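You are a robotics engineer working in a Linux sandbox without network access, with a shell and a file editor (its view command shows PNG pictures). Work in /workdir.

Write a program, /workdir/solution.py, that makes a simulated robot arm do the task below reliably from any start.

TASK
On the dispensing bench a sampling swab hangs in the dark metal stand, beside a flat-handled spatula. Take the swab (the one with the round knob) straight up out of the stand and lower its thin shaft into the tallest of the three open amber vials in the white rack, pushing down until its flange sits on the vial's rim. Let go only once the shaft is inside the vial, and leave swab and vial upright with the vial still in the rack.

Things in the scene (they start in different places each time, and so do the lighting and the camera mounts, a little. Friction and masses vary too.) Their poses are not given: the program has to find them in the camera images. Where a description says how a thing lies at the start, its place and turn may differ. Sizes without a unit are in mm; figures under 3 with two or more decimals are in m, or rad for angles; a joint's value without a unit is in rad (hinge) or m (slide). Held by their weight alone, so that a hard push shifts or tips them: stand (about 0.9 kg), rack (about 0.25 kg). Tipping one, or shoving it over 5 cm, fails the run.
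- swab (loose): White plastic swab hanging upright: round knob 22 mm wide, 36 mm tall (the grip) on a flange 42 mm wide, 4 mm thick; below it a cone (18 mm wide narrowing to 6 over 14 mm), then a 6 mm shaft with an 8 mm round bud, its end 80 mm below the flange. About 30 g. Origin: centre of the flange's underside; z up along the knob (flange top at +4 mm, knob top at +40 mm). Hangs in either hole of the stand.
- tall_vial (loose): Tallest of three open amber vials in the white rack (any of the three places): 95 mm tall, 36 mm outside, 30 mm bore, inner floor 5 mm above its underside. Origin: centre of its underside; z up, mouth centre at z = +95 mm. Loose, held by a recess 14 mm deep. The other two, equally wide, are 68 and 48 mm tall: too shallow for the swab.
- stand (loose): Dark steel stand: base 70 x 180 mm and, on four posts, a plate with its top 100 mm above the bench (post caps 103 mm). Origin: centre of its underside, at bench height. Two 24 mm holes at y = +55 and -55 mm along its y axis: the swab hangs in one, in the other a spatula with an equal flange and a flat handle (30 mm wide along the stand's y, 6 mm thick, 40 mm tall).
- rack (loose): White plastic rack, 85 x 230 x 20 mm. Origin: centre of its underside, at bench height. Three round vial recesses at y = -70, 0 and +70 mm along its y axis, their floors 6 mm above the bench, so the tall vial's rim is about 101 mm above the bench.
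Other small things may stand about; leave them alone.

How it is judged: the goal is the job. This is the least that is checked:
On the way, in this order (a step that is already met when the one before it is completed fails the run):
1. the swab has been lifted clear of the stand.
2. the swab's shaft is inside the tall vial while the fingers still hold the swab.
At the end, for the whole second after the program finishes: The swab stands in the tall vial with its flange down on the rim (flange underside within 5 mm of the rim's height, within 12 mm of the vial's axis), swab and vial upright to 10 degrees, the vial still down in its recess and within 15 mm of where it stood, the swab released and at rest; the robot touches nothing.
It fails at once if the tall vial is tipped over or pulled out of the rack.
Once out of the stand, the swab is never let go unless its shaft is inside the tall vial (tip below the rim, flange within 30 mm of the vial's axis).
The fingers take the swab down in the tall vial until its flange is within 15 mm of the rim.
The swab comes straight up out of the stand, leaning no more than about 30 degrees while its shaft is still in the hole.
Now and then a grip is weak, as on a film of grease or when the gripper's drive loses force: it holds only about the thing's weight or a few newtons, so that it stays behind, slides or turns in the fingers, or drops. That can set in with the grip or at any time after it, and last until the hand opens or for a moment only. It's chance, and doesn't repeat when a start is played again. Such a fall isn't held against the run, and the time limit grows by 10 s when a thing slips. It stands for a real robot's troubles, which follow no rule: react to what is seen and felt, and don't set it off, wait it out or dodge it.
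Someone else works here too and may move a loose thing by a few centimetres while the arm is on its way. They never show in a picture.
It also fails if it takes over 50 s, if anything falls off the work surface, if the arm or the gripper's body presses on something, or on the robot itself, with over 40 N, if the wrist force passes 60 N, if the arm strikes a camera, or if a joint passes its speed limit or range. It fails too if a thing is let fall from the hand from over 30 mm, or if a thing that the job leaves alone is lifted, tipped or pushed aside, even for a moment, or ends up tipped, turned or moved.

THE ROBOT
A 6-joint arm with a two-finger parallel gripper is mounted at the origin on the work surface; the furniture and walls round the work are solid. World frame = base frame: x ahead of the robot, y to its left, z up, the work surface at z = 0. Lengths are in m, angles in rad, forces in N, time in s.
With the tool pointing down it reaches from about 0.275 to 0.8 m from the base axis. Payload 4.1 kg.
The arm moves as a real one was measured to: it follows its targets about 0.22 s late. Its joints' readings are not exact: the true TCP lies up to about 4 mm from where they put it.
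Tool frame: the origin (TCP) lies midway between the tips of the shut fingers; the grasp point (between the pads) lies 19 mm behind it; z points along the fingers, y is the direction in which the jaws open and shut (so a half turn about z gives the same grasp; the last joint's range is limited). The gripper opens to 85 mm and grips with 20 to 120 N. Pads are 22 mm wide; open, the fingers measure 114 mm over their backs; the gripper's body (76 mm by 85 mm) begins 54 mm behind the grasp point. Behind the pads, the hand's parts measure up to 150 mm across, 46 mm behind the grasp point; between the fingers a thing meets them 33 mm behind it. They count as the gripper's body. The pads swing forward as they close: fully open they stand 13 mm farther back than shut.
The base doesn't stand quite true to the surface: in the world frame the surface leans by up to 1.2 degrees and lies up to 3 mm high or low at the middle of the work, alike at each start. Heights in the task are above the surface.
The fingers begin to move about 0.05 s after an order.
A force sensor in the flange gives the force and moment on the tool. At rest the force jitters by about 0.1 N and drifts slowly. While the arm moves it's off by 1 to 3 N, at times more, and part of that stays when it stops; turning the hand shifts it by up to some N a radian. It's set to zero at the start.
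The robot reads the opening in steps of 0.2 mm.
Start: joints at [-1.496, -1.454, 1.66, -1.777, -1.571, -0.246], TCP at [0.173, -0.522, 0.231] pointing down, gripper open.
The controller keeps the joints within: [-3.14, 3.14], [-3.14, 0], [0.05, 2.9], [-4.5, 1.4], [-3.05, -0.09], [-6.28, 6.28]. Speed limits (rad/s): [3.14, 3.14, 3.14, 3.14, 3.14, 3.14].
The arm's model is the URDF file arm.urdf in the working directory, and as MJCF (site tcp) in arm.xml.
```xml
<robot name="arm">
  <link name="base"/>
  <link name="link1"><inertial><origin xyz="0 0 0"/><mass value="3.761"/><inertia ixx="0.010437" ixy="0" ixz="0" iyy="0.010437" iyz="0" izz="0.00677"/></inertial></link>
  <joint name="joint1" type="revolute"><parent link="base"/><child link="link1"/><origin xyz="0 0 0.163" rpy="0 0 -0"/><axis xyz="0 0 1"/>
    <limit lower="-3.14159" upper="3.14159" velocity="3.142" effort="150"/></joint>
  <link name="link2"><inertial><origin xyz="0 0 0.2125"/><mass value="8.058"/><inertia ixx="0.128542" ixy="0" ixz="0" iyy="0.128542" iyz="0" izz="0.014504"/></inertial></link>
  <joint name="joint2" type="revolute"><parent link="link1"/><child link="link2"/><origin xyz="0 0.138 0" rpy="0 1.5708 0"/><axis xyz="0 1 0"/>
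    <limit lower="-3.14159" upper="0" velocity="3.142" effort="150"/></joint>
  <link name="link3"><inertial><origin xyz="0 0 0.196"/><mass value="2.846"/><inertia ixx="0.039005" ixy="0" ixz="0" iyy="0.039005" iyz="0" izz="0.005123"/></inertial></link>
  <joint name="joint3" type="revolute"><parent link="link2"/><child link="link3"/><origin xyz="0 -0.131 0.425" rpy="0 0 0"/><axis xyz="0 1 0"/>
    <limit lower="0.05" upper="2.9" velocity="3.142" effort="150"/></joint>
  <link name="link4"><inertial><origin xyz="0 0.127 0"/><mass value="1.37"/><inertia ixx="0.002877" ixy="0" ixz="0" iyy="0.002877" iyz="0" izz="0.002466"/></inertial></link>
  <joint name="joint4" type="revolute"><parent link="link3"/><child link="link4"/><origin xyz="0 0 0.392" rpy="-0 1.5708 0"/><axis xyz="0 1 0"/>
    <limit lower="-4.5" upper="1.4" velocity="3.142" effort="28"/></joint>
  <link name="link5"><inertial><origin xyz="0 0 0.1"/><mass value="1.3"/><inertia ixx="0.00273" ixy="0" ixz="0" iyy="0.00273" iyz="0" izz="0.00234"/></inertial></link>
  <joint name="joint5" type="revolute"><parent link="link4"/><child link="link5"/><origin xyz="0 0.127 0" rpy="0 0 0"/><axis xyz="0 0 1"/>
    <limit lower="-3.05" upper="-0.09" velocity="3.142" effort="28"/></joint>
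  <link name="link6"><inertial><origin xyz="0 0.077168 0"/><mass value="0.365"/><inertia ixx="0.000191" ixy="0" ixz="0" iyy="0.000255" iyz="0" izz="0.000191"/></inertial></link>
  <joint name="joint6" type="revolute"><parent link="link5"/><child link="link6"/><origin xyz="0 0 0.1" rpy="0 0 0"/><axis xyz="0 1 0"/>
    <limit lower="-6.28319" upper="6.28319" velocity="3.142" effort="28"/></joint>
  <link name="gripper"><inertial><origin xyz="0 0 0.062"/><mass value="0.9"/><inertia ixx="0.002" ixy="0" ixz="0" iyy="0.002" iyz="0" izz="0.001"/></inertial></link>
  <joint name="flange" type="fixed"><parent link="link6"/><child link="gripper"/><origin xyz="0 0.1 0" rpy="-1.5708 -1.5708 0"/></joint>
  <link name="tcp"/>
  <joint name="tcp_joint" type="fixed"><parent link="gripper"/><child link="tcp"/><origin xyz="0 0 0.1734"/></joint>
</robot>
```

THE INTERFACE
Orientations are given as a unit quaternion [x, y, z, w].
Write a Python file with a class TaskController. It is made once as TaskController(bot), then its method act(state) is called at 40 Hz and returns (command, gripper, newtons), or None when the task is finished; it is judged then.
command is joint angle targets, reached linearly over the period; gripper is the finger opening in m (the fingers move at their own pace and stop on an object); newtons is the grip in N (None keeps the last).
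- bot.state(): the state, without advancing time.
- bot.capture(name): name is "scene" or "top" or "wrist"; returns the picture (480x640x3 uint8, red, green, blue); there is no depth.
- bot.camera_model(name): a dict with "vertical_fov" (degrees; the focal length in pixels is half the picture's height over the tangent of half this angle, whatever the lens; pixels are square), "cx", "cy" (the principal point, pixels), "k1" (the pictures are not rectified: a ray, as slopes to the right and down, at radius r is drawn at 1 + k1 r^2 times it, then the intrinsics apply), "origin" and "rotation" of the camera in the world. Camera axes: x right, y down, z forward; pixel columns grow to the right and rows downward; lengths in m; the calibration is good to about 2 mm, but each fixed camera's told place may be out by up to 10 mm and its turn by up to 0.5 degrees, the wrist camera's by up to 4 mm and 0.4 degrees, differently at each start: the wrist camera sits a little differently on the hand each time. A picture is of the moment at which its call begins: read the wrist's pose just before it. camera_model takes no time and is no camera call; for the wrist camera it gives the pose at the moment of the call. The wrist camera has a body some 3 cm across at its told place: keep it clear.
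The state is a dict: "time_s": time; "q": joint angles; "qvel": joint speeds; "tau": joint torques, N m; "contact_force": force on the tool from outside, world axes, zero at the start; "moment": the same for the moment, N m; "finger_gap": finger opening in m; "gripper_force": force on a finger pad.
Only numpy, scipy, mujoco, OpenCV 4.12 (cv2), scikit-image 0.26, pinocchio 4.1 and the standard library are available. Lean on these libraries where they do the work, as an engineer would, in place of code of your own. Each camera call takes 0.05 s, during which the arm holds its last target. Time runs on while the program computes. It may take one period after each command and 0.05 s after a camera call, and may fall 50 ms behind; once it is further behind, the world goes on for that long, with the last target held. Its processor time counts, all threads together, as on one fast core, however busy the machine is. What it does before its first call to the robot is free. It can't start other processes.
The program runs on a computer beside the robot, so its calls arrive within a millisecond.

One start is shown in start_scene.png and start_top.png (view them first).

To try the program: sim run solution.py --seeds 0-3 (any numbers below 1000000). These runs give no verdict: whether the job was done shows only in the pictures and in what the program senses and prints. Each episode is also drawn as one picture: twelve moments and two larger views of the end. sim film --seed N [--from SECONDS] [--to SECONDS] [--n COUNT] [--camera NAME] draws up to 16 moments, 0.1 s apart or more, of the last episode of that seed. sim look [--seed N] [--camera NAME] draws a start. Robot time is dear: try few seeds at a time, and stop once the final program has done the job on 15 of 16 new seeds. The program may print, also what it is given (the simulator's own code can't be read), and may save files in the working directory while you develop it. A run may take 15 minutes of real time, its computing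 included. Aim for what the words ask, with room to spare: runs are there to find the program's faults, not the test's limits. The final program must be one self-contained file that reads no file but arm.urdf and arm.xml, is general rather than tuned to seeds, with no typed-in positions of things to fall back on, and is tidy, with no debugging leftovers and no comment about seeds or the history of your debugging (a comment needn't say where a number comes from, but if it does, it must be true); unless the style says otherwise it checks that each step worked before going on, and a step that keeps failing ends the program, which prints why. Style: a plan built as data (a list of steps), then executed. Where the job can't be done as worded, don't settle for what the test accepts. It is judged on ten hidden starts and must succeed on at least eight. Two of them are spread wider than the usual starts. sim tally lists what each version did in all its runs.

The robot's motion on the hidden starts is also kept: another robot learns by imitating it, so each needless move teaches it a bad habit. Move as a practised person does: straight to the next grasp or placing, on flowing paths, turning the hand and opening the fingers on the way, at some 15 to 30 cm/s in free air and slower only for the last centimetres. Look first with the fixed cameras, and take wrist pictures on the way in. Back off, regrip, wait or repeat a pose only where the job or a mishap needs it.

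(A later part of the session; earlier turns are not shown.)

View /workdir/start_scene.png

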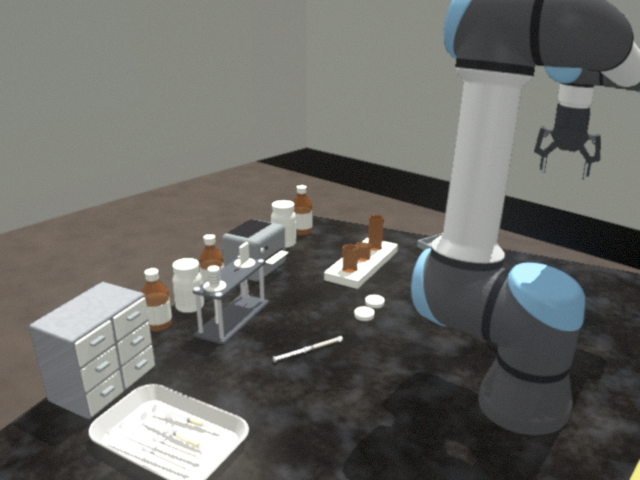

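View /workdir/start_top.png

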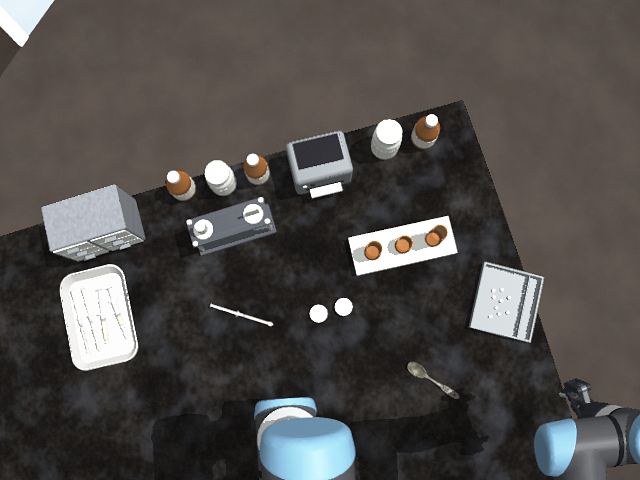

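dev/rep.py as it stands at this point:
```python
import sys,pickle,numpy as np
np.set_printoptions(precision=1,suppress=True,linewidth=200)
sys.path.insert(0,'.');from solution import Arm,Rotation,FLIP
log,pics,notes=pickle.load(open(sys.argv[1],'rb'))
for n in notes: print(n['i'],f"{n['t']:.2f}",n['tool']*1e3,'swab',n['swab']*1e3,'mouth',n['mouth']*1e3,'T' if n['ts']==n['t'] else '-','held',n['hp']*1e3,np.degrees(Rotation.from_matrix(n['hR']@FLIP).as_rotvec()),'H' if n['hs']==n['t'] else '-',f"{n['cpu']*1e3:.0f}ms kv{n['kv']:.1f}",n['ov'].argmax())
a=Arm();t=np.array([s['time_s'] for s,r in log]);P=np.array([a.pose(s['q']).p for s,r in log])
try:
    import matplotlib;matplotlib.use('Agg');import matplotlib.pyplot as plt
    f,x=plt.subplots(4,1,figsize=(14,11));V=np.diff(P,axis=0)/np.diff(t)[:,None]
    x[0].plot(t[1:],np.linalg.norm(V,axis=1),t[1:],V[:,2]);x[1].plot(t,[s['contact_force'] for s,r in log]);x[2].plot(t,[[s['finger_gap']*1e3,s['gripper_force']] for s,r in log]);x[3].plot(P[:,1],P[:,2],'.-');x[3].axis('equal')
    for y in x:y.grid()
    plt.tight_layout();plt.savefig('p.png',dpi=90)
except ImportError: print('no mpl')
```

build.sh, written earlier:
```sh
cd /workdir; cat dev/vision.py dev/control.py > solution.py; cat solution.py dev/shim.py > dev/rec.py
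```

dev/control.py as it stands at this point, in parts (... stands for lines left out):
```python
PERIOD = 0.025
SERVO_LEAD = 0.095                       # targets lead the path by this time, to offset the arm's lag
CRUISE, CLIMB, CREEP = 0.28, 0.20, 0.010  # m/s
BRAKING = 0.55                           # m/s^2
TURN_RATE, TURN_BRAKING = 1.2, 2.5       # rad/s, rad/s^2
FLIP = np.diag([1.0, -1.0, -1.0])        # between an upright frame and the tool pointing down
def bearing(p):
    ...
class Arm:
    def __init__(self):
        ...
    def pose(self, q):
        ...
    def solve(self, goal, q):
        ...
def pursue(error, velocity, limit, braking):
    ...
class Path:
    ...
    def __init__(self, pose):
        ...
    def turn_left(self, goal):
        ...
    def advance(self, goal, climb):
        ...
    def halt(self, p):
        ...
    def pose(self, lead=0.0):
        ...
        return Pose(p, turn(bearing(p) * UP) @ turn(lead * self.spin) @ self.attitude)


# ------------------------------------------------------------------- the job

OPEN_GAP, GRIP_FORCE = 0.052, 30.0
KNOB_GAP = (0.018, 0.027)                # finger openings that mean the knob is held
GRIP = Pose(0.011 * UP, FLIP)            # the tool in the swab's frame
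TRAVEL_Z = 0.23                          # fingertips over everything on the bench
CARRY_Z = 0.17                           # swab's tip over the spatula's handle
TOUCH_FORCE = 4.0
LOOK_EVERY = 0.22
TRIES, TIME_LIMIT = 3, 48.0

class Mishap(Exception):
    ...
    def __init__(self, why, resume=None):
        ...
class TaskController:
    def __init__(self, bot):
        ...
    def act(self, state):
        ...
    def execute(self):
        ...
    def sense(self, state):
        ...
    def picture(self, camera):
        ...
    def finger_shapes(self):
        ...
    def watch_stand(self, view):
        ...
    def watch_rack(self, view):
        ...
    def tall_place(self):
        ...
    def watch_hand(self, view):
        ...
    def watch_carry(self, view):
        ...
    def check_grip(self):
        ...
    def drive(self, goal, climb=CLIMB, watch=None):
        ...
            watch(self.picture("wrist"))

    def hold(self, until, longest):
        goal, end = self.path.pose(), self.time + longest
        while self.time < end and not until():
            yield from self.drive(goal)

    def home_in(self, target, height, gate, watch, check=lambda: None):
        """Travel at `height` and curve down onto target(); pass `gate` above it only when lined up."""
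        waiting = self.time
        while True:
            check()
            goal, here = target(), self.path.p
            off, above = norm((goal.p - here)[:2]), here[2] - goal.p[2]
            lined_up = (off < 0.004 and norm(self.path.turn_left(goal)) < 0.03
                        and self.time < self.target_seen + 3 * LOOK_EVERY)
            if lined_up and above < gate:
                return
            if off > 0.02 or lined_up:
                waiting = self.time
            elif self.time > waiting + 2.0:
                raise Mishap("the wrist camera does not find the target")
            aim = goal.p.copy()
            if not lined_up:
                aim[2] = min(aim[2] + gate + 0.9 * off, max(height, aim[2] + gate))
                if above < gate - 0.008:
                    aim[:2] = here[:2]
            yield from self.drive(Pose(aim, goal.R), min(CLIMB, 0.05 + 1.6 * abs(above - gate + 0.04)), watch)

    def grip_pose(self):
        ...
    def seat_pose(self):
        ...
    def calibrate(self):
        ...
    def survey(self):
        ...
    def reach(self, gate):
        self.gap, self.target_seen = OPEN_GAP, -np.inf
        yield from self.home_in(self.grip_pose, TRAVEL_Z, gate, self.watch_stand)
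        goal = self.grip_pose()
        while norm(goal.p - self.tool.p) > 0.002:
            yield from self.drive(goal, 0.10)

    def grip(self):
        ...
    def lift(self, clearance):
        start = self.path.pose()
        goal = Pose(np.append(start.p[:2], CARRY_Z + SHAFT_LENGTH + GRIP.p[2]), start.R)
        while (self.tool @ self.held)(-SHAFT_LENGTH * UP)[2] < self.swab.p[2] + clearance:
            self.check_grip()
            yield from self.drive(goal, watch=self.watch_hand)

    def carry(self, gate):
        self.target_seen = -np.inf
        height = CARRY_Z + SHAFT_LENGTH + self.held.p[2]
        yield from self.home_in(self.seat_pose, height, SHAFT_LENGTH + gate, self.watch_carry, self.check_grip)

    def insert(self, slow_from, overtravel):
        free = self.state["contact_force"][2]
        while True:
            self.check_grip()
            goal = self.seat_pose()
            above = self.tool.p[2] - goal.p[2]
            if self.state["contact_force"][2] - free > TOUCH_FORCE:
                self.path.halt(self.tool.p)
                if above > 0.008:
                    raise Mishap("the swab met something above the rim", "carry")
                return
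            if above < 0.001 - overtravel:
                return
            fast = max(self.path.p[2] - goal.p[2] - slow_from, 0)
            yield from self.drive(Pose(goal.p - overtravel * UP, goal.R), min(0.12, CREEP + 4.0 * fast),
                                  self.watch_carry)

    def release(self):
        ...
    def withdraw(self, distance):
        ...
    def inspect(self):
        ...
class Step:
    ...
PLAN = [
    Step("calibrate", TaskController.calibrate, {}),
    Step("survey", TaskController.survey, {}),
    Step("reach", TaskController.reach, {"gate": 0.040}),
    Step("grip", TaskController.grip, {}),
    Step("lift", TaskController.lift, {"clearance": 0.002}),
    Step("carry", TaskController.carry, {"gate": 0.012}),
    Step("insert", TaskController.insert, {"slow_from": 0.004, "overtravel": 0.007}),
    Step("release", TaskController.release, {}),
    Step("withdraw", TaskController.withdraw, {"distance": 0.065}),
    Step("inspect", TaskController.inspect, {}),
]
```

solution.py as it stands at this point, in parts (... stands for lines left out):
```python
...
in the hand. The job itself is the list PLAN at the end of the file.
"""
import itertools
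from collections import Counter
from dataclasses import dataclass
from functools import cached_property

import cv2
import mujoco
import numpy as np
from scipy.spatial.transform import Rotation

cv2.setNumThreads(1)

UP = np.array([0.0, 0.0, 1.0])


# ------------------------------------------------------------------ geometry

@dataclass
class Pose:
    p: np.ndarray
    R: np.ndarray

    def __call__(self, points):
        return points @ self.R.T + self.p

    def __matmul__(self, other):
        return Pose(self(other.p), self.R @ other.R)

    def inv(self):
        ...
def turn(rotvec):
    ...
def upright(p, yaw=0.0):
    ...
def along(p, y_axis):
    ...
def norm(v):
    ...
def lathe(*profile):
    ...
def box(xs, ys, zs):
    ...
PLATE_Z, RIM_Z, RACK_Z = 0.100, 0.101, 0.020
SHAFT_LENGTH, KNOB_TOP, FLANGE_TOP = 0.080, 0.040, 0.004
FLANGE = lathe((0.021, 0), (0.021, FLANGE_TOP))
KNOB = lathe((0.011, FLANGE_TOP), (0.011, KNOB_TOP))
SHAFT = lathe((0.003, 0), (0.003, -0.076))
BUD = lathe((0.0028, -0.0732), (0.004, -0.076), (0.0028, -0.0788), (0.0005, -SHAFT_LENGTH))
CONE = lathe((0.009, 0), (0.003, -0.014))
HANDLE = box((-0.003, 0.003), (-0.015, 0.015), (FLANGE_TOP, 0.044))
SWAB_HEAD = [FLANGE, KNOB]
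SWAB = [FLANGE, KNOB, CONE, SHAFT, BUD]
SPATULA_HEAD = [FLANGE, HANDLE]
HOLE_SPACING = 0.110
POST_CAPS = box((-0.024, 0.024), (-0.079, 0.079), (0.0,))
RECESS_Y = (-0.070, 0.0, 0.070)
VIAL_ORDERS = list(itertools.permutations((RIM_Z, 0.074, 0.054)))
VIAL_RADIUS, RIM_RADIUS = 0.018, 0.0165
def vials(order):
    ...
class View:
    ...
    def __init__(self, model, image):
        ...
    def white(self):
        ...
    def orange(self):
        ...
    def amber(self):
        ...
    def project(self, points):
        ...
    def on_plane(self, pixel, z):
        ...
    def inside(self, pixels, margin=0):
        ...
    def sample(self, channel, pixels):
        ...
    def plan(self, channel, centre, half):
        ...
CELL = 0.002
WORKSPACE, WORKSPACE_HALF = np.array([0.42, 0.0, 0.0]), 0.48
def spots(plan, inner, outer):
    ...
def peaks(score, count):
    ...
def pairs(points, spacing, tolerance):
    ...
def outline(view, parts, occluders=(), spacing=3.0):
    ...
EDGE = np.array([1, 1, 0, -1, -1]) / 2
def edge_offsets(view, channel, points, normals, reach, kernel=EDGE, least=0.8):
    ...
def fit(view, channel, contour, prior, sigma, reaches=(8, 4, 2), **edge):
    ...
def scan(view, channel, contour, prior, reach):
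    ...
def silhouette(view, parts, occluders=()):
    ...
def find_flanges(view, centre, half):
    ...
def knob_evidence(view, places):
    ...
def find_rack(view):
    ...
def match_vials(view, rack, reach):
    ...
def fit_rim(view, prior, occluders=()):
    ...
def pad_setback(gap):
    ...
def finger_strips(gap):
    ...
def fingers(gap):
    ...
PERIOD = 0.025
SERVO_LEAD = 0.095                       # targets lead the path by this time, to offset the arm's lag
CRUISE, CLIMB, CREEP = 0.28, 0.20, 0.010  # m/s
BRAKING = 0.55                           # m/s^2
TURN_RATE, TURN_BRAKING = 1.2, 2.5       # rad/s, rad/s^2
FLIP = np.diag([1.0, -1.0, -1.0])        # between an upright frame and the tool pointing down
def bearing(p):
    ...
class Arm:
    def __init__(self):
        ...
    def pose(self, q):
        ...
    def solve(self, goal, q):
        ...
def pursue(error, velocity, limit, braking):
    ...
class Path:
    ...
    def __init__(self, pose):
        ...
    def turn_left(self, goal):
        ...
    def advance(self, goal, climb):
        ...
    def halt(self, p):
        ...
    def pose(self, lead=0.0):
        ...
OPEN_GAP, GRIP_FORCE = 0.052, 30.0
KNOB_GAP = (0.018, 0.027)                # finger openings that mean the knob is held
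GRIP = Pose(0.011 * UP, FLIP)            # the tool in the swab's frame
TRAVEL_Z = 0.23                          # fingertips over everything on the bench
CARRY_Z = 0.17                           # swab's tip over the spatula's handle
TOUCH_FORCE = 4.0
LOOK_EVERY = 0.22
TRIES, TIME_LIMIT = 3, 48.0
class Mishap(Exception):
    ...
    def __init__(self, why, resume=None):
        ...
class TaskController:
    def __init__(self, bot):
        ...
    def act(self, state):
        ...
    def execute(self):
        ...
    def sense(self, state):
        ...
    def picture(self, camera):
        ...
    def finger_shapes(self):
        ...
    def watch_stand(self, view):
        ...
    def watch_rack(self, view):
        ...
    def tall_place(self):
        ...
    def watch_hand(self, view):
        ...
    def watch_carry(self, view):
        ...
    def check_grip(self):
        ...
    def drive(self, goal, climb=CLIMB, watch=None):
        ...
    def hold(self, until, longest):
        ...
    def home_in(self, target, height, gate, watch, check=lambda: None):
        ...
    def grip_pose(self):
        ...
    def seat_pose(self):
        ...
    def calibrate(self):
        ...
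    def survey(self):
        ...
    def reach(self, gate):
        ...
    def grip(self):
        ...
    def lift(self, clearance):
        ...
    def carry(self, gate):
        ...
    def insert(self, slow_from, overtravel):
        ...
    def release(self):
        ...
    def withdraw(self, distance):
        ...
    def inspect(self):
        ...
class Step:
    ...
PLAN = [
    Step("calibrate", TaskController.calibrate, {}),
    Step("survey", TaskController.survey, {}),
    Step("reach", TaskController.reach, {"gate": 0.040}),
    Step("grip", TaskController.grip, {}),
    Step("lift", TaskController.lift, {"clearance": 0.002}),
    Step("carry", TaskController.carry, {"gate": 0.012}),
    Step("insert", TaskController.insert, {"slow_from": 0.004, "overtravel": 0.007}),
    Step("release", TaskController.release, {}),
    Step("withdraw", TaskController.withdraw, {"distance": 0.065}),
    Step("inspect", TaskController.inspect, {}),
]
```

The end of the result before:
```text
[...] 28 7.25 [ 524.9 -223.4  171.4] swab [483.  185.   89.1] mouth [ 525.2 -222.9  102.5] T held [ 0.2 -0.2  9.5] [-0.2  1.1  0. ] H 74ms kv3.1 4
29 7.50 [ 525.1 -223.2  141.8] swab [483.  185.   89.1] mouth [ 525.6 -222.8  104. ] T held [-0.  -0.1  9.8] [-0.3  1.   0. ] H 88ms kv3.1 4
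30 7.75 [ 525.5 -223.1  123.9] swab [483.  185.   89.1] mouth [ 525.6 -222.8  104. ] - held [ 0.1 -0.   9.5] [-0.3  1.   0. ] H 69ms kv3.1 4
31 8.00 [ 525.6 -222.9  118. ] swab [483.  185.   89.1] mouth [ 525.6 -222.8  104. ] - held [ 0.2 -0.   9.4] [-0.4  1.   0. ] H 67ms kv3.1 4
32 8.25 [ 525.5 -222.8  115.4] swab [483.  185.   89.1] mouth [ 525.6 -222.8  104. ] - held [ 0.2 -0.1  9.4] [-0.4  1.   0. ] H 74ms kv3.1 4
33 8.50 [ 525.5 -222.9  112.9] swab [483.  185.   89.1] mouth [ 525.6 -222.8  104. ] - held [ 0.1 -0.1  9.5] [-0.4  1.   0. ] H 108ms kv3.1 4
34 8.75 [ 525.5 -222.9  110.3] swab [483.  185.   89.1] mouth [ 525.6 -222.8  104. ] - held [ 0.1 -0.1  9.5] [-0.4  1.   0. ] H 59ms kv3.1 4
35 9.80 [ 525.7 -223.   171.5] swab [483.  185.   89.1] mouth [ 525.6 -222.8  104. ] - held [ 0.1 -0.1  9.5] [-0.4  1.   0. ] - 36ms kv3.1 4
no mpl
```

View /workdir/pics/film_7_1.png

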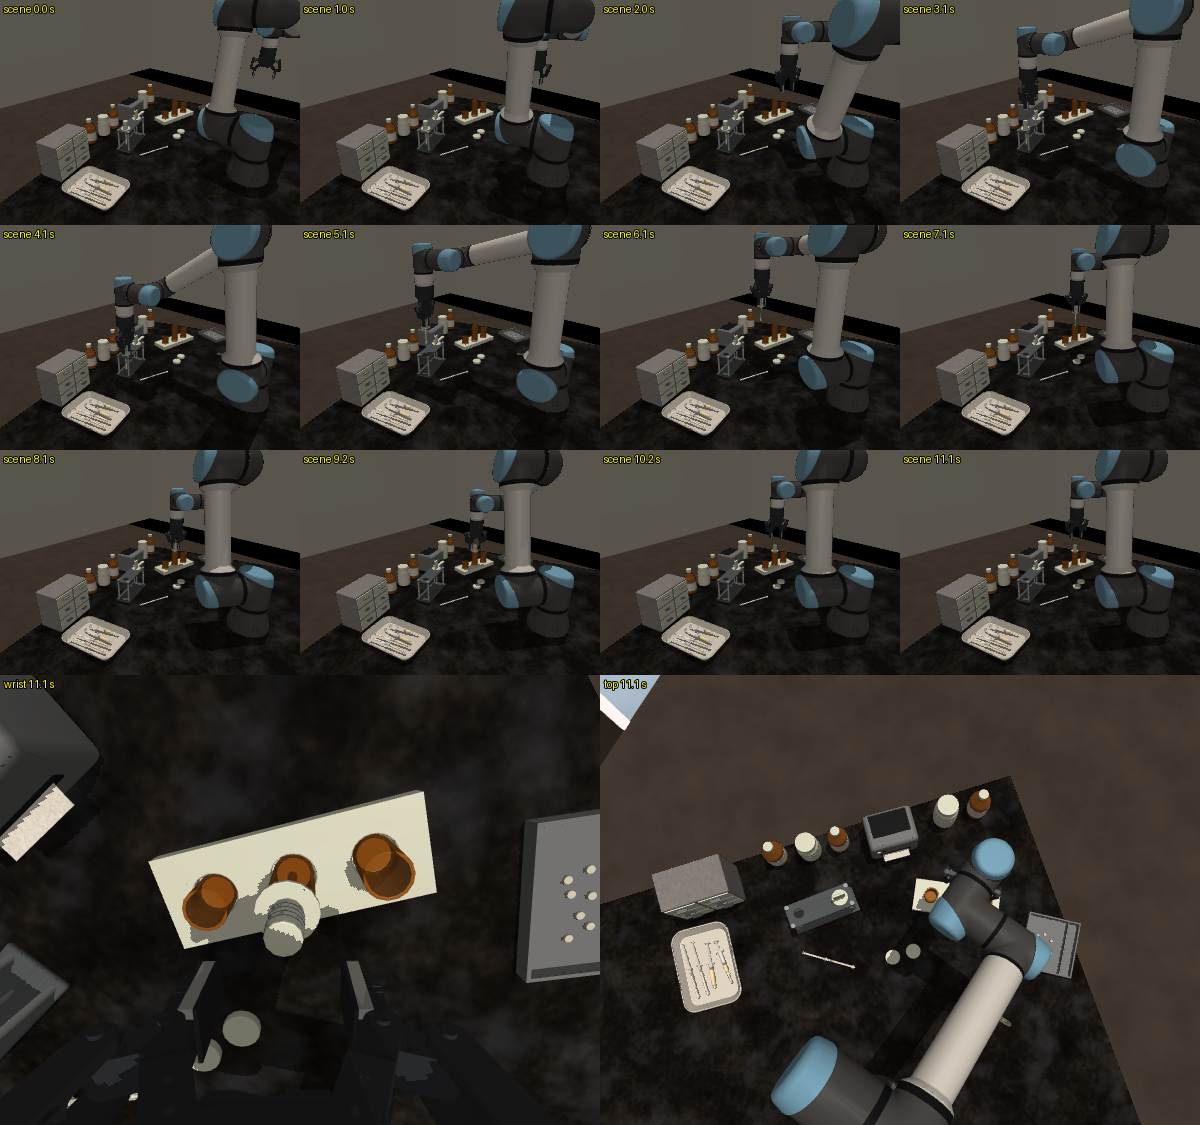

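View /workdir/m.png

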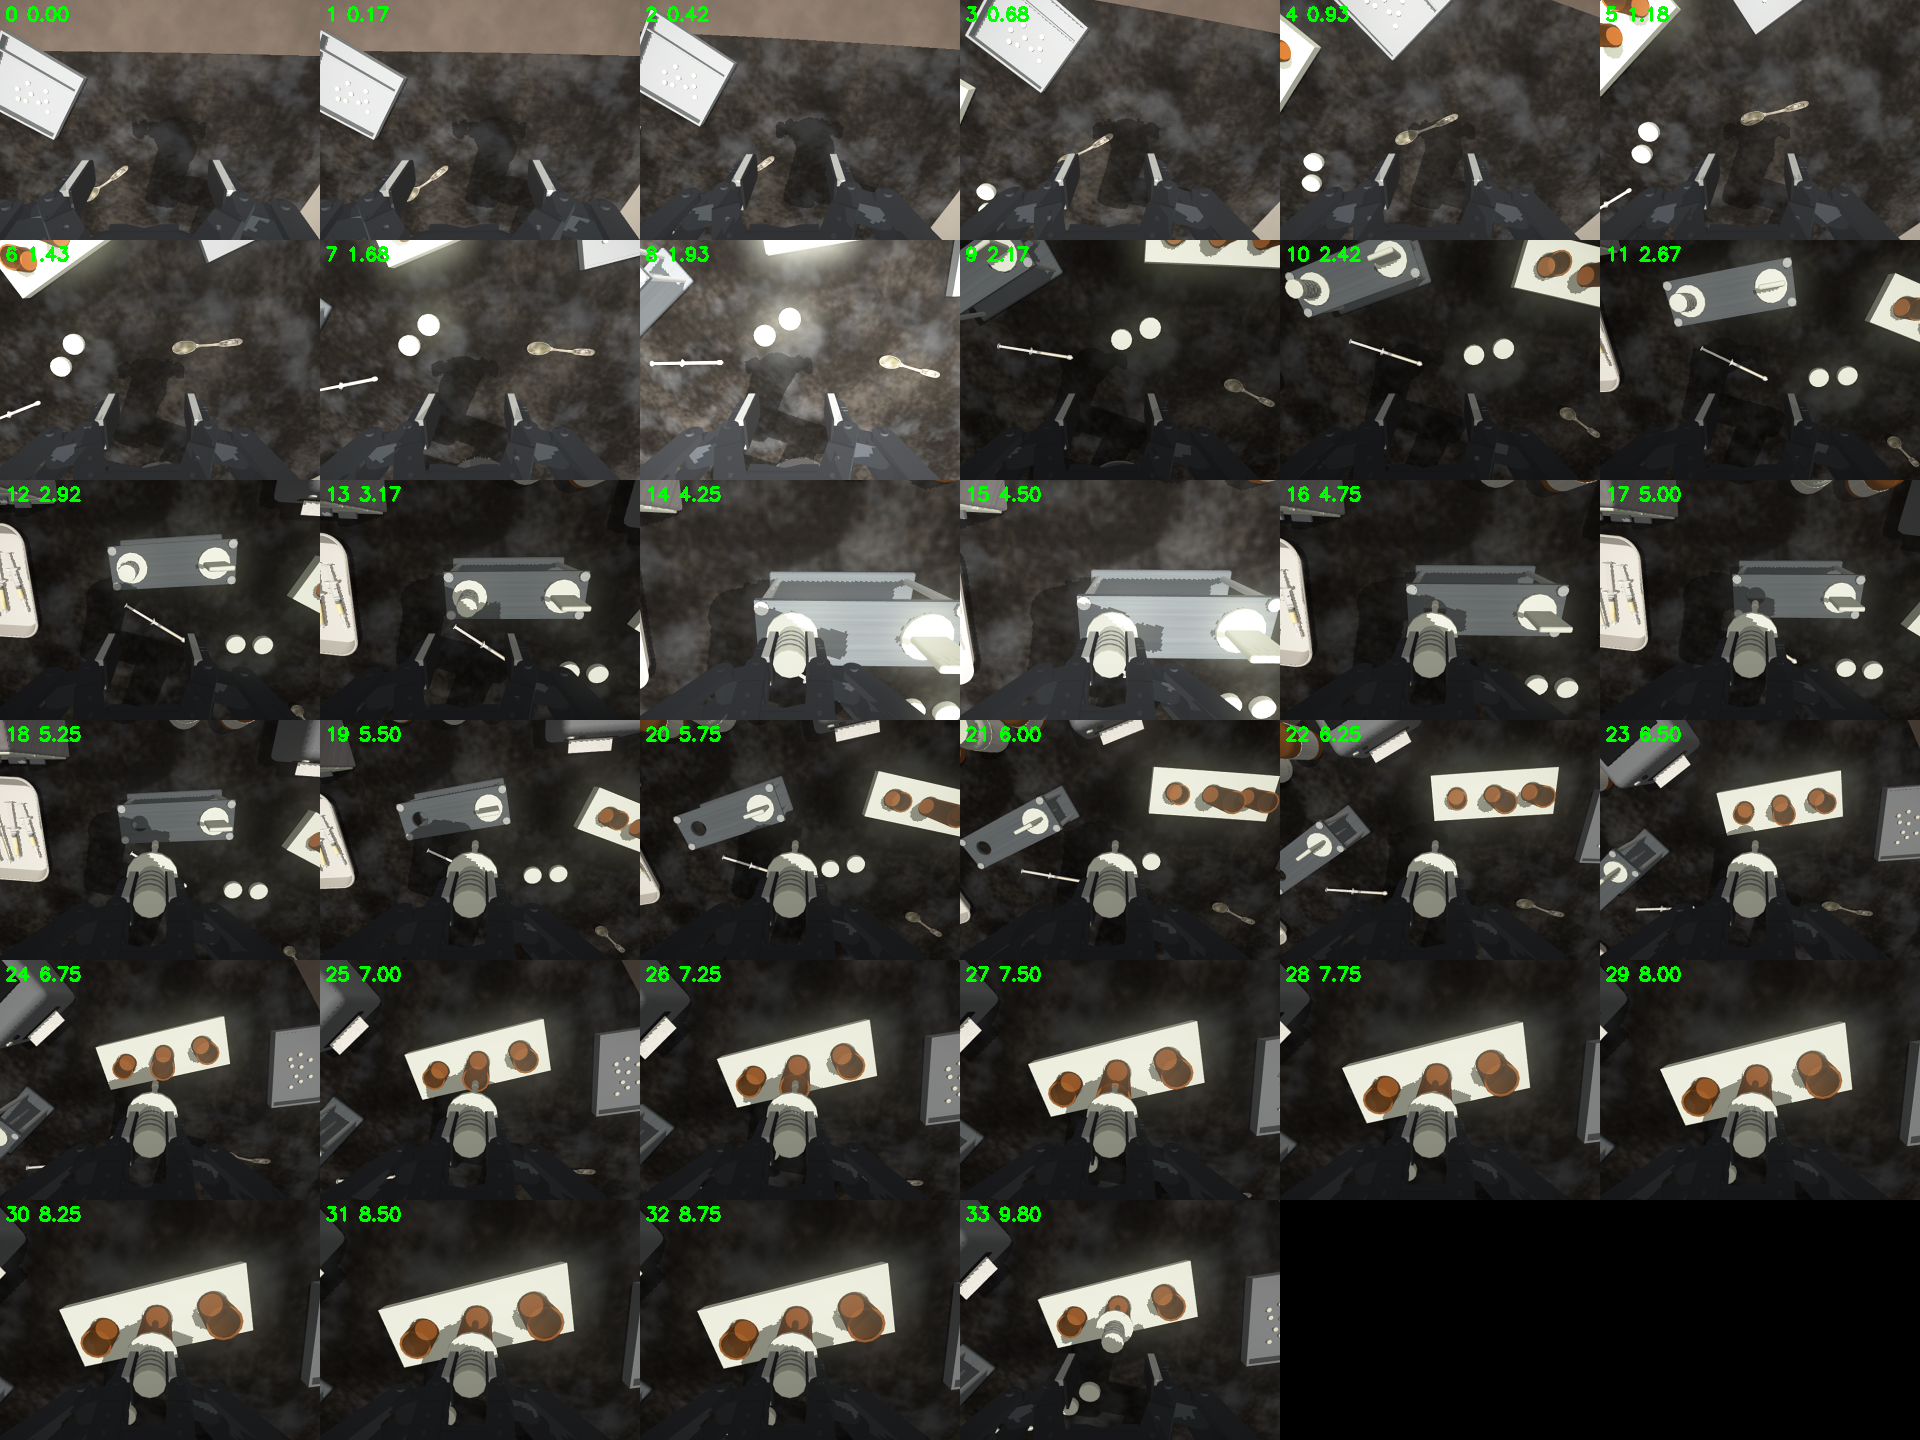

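```bash
cd /workdir; python3 - <<'E'
s=open('dev/rep.py').read()
s=s[:s.index('try:')]+'''
import cv2
V=np.diff(P,axis=0)/np.diff(t)[:,None];F=np.array([s['contact_force'] for s,r in log])
img=np.full((1000,1400,3),255,np.uint8)
def plot(k,x,Y,lo,hi,xl=None):
    x0,x1=xl or (0,t[-1])
    for g in np.linspace(lo,hi,5):
        y=int(250*k+240-(g-lo)/(hi-lo)*230);cv2.line(img,(0,y),(1400,y),(220,220,220));cv2.putText(img,f'{g:.2f}',(0,y),0,.4,(0,0,0))
    if not xl:
      for g in range(int(x1)+1): cv2.putText(img,str(g),(int(g/x1*1400),250*k+248),0,.4,(0,0,0))
    for y,c in zip(Y,[(200,0,0),(0,150,0),(0,0,200)]):
        cv2.polylines(img,[np.c_[(x-x0)/(x1-x0)*1400,250*k+240-(np.clip(y,lo,hi)-lo)/(hi-lo)*230].astype(np.int32)],False,c,1,cv2.LINE_AA)
plot(0,t[1:],[np.linalg.norm(V,axis=1),V[:,2]],-.4,.4);plot(1,t,F.T,-10,10);plot(2,t,[[s['finger_gap']*1e3 for s,r in log],[s['gripper_force'] for s,r in log]],0,80);plot(3,P[:,1],[P[:,2]],.0,.3,(-.9,.9))
cv2.imwrite('p.png',img)
if len(sys.argv)>2:
    for i in np.nonzero((t>float(sys.argv[2]))&(t<float(sys.argv[3])))[0]: print(f'{t[i]:.3f}',P[i]*1e3,F[i],round(log[i][0]['finger_gap']*1e3,1),round(log[i][0]['gripper_force'],1))
'''
open('dev/rep.py','w').write(s)
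E
python3 dev/rep.py data/run_60685645.pkl 8.5 9.3 | tail -30;python3 dev/rep.py data/run_60685645.pkl 3.7 4.6 | tail -32
```

View /workdir/p.png

```text
33 8.50 [ 525.5 -222.9  112.9] swab [483.  185.   89.1] mouth [ 525.6 -222.8  104. ] - held [ 0.1 -0.1  9.5] [-0.4  1.   0. ] H 108ms kv3.1 4
34 8.75 [ 525.5 -222.9  110.3] swab [483.  185.   89.1] mouth [ 525.6 -222.8  104. ] - held [ 0.1 -0.1  9.5] [-0.4  1.   0. ] H 59ms kv3.1 4
35 9.80 [ 525.7 -223.   171.5] swab [483.  185.   89.1] mouth [ 525.6 -222.8  104. ] - held [ 0.1 -0.1  9.5] [-0.4  1.   0. ] - 36ms kv3.1 4
8.575 [ 525.5 -222.9  112.1] [ 1.6  2.9 -0. ] 21.3 29.4
8.600 [ 525.5 -222.9  111.8] [ 1.5  3.3 -0. ] 21.3 29.4
8.625 [ 525.5 -222.9  111.6] [1.8 3.1 0.1] 21.3 29.4
8.650 [ 525.5 -222.9  111.3] [1.5 3.1 0.1] 21.3 29.4
8.675 [ 525.5 -222.9  111.1] [1.5 3.  0.1] 21.3 29.4
8.700 [ 525.5 -222.9  110.9] [1.5 3.  0.1] 21.3 29.4
8.725 [ 525.5 -222.9  110.6] [1.7 3.1 0. ] 21.3 29.4
8.750 [ 525.5 -222.9  110.3] [1.8 3.1 0.2] 21.3 29.4
8.825 [ 525.5 -222.9  109.6] [1.5 2.9 0.2] 21.3 29.4
8.850 [ 525.5 -222.9  109.3] [1.7 3.1 0.2] 21.3 29.4
8.875 [ 525.6 -222.9  109.1] [1.4 2.9 3.7] 21.3 29.8
8.900 [ 525.7 -223.   109. ] [1.4 2.8 5.4] 21.3 30.1
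8.925 [ 525.7 -223.1  108.9] [1.1 2.8 7.1] 21.3 30.4
8.950 [ 525.8 -223.1  108.8] [1.6 3.5 1.7] 23.6 1.2
8.975 [ 525.7 -223.   108.6] [1.4 3.6 1.8] 27.1 1.1
9.000 [ 525.6 -223.   108.6] [1.5 3.1 0.4] 30.9 0.0
9.025 [ 525.6 -222.9  108.5] [1.6 3.  0.2] 34.5 0.0
9.050 [ 525.6 -222.9  108.6] [1.6 3.1 0.3] 38.1 0.0
9.075 [ 525.6 -222.9  108.6] [1.5 2.9 0.4] 42.0 0.0
9.100 [ 525.6 -222.9  108.7] [1.5 3.  0.3] 45.6 0.0
9.125 [ 525.6 -222.9  108.7] [1.4 3.1 0.4] 49.4 0.0
9.150 [ 525.5 -222.9  108.8] [1.8 3.  0.2] 51.5 0.0
9.175 [ 525.5 -222.9  109.1] [ 1.9  2.9 -0.2] 52.0 0.0
9.200 [ 525.5 -222.9  109.6] [ 1.8  3.1 -0.3] 52.0 0.0
9.225 [ 525.4 -222.8  110.5] [ 2.1  3.2 -0.7] 52.0 0.0
9.250 [ 525.4 -222.8  111.7] [ 2.   3.3 -0.9] 52.0 0.0
9.275 [ 525.4 -222.8  113.4] [ 1.5  3.4 -1.5] 52.0 0.0
35 9.80 [ 525.7 -223.   171.5] swab [483.  185.   89.1] mouth [ 525.6 -222.8  104. ] - held [ 0.1 -0.1  9.5] [-0.4  1.   0. ] - 36ms kv3.1 4
3.725 [483.2 185.  113.7] [ 1.3  6.3 -0.4] 52.0 0.0
3.750 [483.2 185.  111.5] [ 1.6  6.2 -0.2] 52.0 0.0
3.775 [483.2 185.  109.5] [ 0.9  6.3 -0.2] 52.0 0.0
3.800 [483.1 185.  107.7] [ 1.2  6.1 -0.1] 52.0 0.0
3.825 [483.1 185.  106.2] [ 0.9  6.  -0.5] 52.0 0.0
3.850 [483.1 185.  104.9] [ 1.   6.2 -0.2] 52.0 0.0
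3.875 [483.1 185.  103.7] [ 0.6  6.2 -0.2] 52.0 0.0
3.900 [483.1 185.  102.9] [0.5 6.  0.3] 52.0 0.0
3.925 [483.1 185.  102.1] [0.7 5.8 0.1] 52.0 0.0
3.950 [483.  185.  101.6] [ 0.7  5.8 -0. ] 52.0 0.0
3.975 [483.  185.  101.1] [0.6 6.  0.2] 52.0 0.0
4.000 [483.  185.  100.8] [0.7 6.1 0.3] 52.0 0.0
4.025 [483.  185.  100.6] [0.3 5.8 0.2] 49.6 0.0
4.050 [483.  185.  100.5] [0.6 6.1 0.2] 46.2 0.0
4.075 [483.  185.  100.4] [0.7 6.1 0.1] 42.4 0.0
4.100 [483.  185.  100.3] [0.6 6.1 0. ] 38.8 0.0
4.125 [483.  185.  100.2] [0.6 6.  0.1] 34.9 0.0
4.150 [483.  185.  100.2] [0.8 6.  0.2] 31.3 0.0
4.175 [483.1 185.  100.2] [0.6 5.8 2.8] 27.5 1.5
4.200 [483.2 185.  100.3] [-0.   8.2  7.5] 23.9 3.7
4.225 [483.3 185.1 100.5] [0.6 5.7 6.8] 21.3 29.6
4.250 [483.4 185.1 100.6] [0.3 6.1 5.3] 21.3 29.2
4.325 [483.3 185.  100.7] [0.8 5.9 0.1] 21.3 29.3
4.350 [483.1 185.  100.9] [ 0.3  6.1 -0.4] 21.3 29.3
4.375 [483.  185.  101.1] [ 0.7  6.1 -0.8] 21.3 29.3
4.400 [482.9 185.  101.8] [ 0.5  5.9 -1.8] 21.3 29.3
4.425 [482.8 185.  103.1] [ 0.6  5.2 -1.8] 21.3 29.3
4.450 [482.8 185.  105.1] [ 0.5  5.6 -1.8] 21.3 29.3
4.475 [482.8 185.  107.7] [ 0.7  5.7 -1.7] 21.3 29.3
4.500 [482.9 185.  110.9] [ 1.   6.1 -1.2] 21.3 29.3
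4.575 [483.2 185.  123.4] [ 1.5  5.8 -0.3] 21.3 29.4
```

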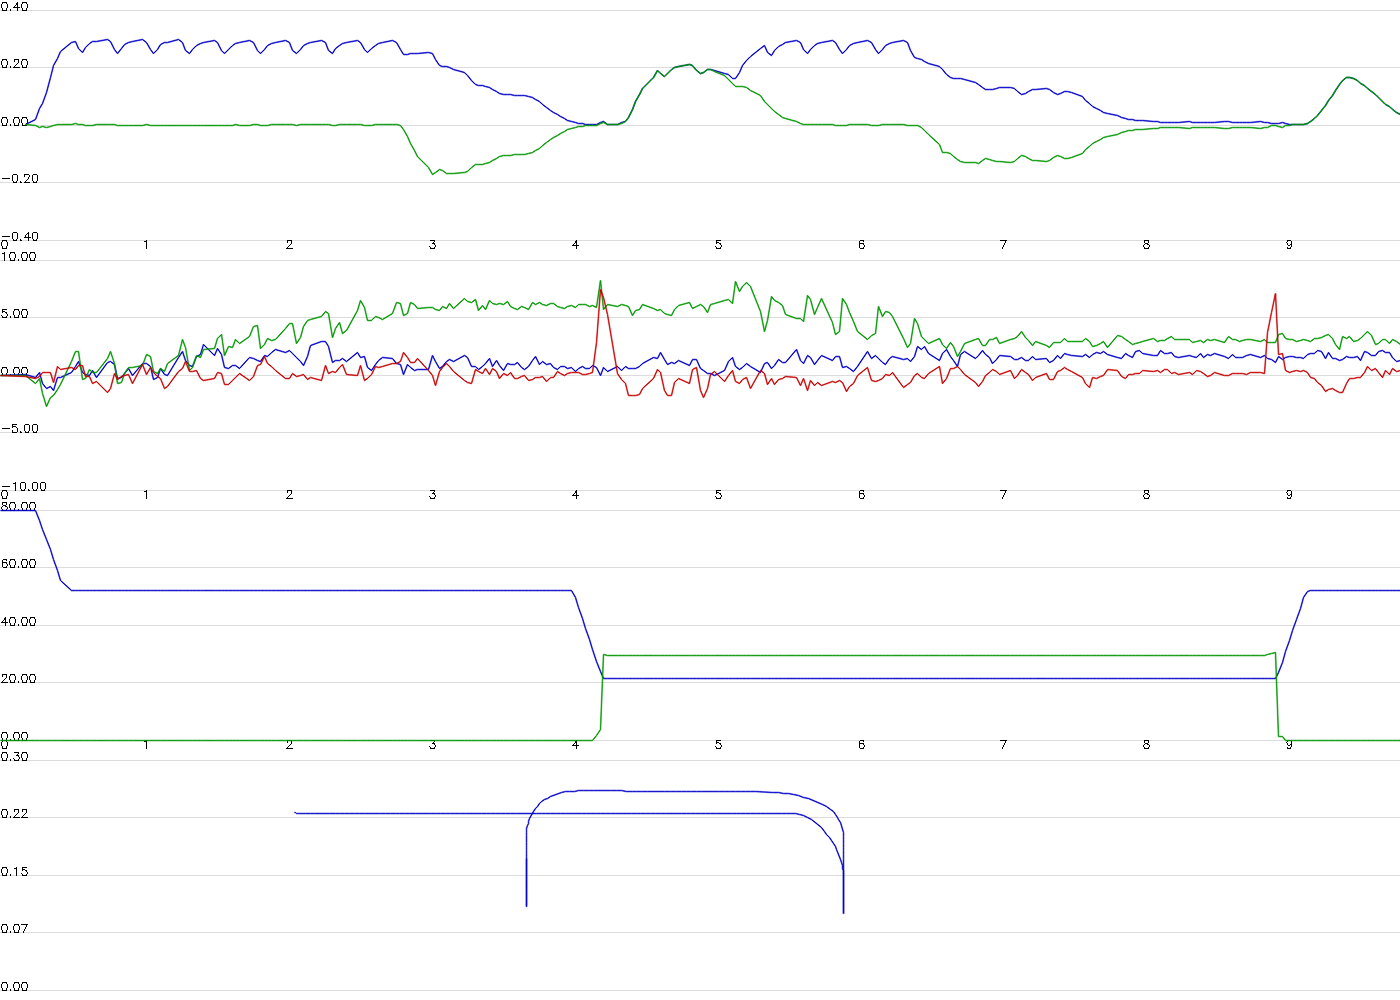

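```bash
cd /workdir; python3 - <<'E'
s=open('dev/control.py').read()
s=s.replace("GRIP = Pose(0.011 * UP, FLIP) ","GRIP = Pose(0.014 * UP, FLIP) ")
s=s.replace('''0.05 + 1.6 * abs(above - gate + 0.04)), watch)''','''0.05 + 1.6 * abs(above - gate + 0.04)),
                                  watch if off < sight else None)''')
s=s.replace("gate, watch, check=lambda: None):","gate, watch, sight=np.inf, check=lambda: None):")
s=s.replace("self.watch_carry, self.check_grip)","self.watch_carry, check=self.check_grip)")
s=s.replace('''gate, self.watch_stand)
        goal = self.grip_pose()
        while norm(goal.p - self.tool.p) > 0.002:
            yield from self.drive(goal, 0.10)
''','''gate, self.watch_stand, sight=0.22)
        goal = self.grip_pose()
        while norm(goal.p - self.tool.p) > 0.002:
            if norm((self.swab.p - goal.p)[:2]) > 0.006:
                raise Mishap("the swab has moved")
            yield from self.drive(goal, 0.10, self.watch_stand)
''')
s=s.replace('''                                  self.watch_carry)

    def release''','''                                  self.watch_hand)

    def release''')
open('dev/control.py','w').write(s)
E
sh dev/build.sh; time sim run dev/rec.py --seeds 10-17
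```

```text
seed 10: ran (9.95 s)
  peaks (forces smoothed over 0.04 s; joint_speed as a share of its limit): {'wrist_N': 9.96, 'joint_speed': 0.26}
  printed:
    [ 0.0007 -0.0007  0.0009] 0.5897435897435898
    Done after 8.6 s: the swab stands in the tall vial.
    data/run_70739733.pkl mount [ 1.0468  2.9219 -2.2838]
seed 11: ran (11.1 s)
  peaks (forces smoothed over 0.04 s; joint_speed as a share of its limit): {'wrist_N': 8.2, 'joint_speed': 0.27}
  printed:
    [-0.0007 -0.0002 -0.0003] 0.8461538461538461
    Done after 9.8 s: the swab stands in the tall vial.
    data/run_95772922.pkl mount [ 1.8521 -0.4691 -1.3659]
seed 12: ran (10.8 s)
  peaks (forces smoothed over 0.04 s; joint_speed as a share of its limit): {'wrist_N': 4.28, 'joint_speed': 0.25}
  printed:
    [ 0.0007  0.     -0.    ] 0.6666666666666666
    Done after 9.4 s: the swab stands in the tall vial.
    data/run_73267219.pkl mount [-2.7966  0.7821  2.0146]
seed 13: ran (10.85 s)
  peaks (forces smoothed over 0.04 s; joint_speed as a share of its limit): {'wrist_N': 6.17, 'joint_speed': 0.22}
  printed:
    [ 0.001  -0.0006  0.    ] 0.55
    Done after 9.5 s: the swab stands in the tall vial.
    data/run_77571184.pkl mount [-1.2829 -1.3857  1.279 ]
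seed 14: ran (10.82 s)
  peaks (forces smoothed over 0.04 s; joint_speed as a share of its limit): {'wrist_N': 6.43, 'joint_speed': 0.27}
  printed:
    [ 0.001   0.0001 -0.0019] 0.6455696202531646
    Done after 9.5 s: the swab stands in the tall vial.
    data/run_97059442.pkl mount [ 0.3414 -0.4838  0.2461]
seed 15: ran (9.85 s)
  peaks (forces smoothed over 0.04 s; joint_speed as a share of its limit): {'wrist_N': 7.34, 'joint_speed': 0.23}
  printed:
    [ 0.0003  0.0001 -0.0019] 0.6973684210526315
    Done after 8.5 s: the swab stands in the tall vial.
    data/run_11274305.pkl mount [-2.2126  4.0815  2.6915]
seed 16: ran (11.05 s)
  peaks (forces smoothed over 0.04 s; joint_speed as a share of its limit): {'wrist_N': 4.03, 'joint_speed': 0.23}
  printed:
    [ 0.0018 -0.0013 -0.003 ] 0.7875
    Done after 9.7 s: the swab stands in the tall vial.
    data/run_7497781.pkl mount [0.5798 1.2839 2.1398]
seed 17: ran (9.77 s)
  peaks (forces smoothed over 0.04 s; joint_speed as a share of its limit): {'wrist_N': 7.14, 'joint_speed': 0.26}
  printed:
    [-0.0006 -0.0008 -0.0018] 0.9102564102564102
    Done after 8.4 s: the swab stands in the tall vial.
    data/run_16540330.pkl mount [-3.8696  1.3393  2.3866]
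seed 10 drawn, picture: /workdir/pics/film_15_10.png
seed 11 drawn, picture: /workdir/pics/film_15_11.png
seed 12 drawn, picture: /workdir/pics/film_15_12.png
seed 13 drawn, picture: /workdir/pics/film_15_13.png
seed 14 drawn, picture: /workdir/pics/film_15_14.png
seed 15 drawn, picture: /workdir/pics/film_15_15.png
seed 16 drawn, picture: /workdir/pics/film_15_16.png
seed 17 drawn, picture: /workdir/pics/film_15_17.png
8 run

real	1m28.354s
user	0m0.034s
sys	0m0.009s
```

```bash
cd /workdir; cat > dev/sum.py <<'E'
import sys,pickle,numpy as np
np.set_printoptions(precision=1,suppress=True,linewidth=200)
sys.path.insert(0,'.');from solution import Arm,Rotation,FLIP
for f in sys.argv[1:]:
    log,pics,notes=pickle.load(open(f,'rb'));n0,n1=notes[0],notes[-1]
    t=np.array([s['time_s'] for s,r in log]);g=np.array([s['finger_gap'] for s,r in log]);pf=np.array([s['gripper_force'] for s,r in log]);F=np.array([s['contact_force'] for s,r in log])
    i=np.argmax(pf>.3);H=np.array([n['hp'] for n in notes if n['hs']==n['t']])*1e3;held=(g<.023)&(pf>0)
    tl=[np.degrees(np.arccos(-n['hR'][2,2])) for n in notes]
    j=np.nonzero(held)[0]
    print(f[9:-4],'dswab',(n1['swab']-n0['swab'])*1e3,'dmouth',(n1['mouth']-n0['mouth'])*1e3,'touch gap %.1f Fz %.1f'%(g[i]*1e3,(F[i:i+5,2]-F[i-2,2]).max()),'held',H[0],H[-1],'tilt %.1f'%max(tl),'padmin %.0f'%pf[j[2]:j[-2]].min(),'maxdt %.3f'%np.diff(t)[1:].max(),'T',sum(n['ts']==n['t'] for n in notes),'Hmiss',sum(n['hs']!=n['t'] for n in notes if t[j[0]]<n['t']<t[j[-1]]),'kv%.1f'%n0['kv'],n0['ov'].argmax(),n1['ov'].argmax())
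E
python3 dev/sum.py $(ls -tr data/run*); cat > dev/ends.py <<'E'
import sys,cv2,numpy as np
ims=[cv2.putText(cv2.resize(cv2.imread(f)[675:,:600],(480,360)),f.split('_')[-1][:-4],(10,340),0,1,(0,255,0),2) for f in sys.argv[1:]]
while len(ims)%4: ims.append(ims[0]*0)
cv2.imwrite('m.png',np.vstack([np.hstack(ims[i:i+4]) for i in range(0,len(ims),4)]))
E
python3 dev/ends.py pics/film_15_*
```

View /workdir/m.png

```text
60685645 dswab [  7.  -11.  -10.9] dmouth [  9.9 -13.2   3. ] touch gap 27.5 Fz 7.3 held [-0.3 -0.4  9.9] [ 0.1 -0.1  9.5] tilt 1.1 padmin 29 maxdt 0.075 T 10 Hmiss 0 kv0.3 4 4
70739733 dswab [ 0.6 -4.3 -5.3] dmouth [-0.7 -4.2  0.3] touch gap 21.1 Fz 8.1 held [-0.1  0.  13.5] [-0.2  0.1 14.6] tilt 1.6 padmin 29 maxdt 0.075 T 11 Hmiss 0 kv0.4 3 3
73267219 dswab [-1.6 -5.1 -7.2] dmouth [-3.7 -4.7  1.1] touch gap 21.1 Fz 8.0 held [ 0.6  0.1 11.1] [-0.2  0.3 14.1] tilt 1.7 padmin 29 maxdt 0.075 T 10 Hmiss 0 kv0.3 5 5
77571184 dswab [-8.2 -4.9 -6.3] dmouth [-8.5 -5.3  0.9] touch gap 21.1 Fz 6.9 held [-0.5  0.4 13. ] [-0.9  0.6 14.3] tilt 2.0 padmin 29 maxdt 0.075 T 10 Hmiss 0 kv0.4 4 4
95772922 dswab [12.6  0.5 -6.1] dmouth [12.7  1.2  1.3] touch gap 20.9 Fz 7.7 held [-2.9  0.4 17.9] [-4.3  0.1 14.4] tilt 2.4 padmin 18 maxdt 0.075 T 7 Hmiss 0 kv0.3 5 5
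97059442 dswab [ 4.5 -7.  -9.3] dmouth [ 3.  -9.7 -1.2] touch gap 21.1 Fz 7.7 held [-0.4  0.1 13.5] [-0.6  0.2 14.3] tilt 1.3 padmin 29 maxdt 0.075 T 11 Hmiss 0 kv0.4 4 4
7497781 dswab [ 5.7  8.8 -6.6] dmouth [1.9 6.7 0.8] touch gap 21.1 Fz 7.4 held [ 0.1  0.2 12.8] [-2.3  0.2 17. ] tilt 2.6 padmin 29 maxdt 0.075 T 10 Hmiss 0 kv0.2 5 5
11274305 dswab [-1.8 -3.8 -7.9] dmouth [ 0.7 -5.8 -3.8] touch gap 21.1 Fz 7.6 held [-1.3  0.  14.7] [-3.   0.  15.5] tilt 2.5 padmin 29 maxdt 0.075 T 4 Hmiss 0 kv0.4 0 0
16540330 dswab [ 8.3 -6.  -6.7] dmouth [10.8 -7.3 -0.8] touch gap 21.1 Fz 8.6 held [-1.   0.1 14.5] [-0.3  0.4 14.1] tilt 1.9 padmin 29 maxdt 0.075 T 10 Hmiss 0 kv0.3 5 5
```

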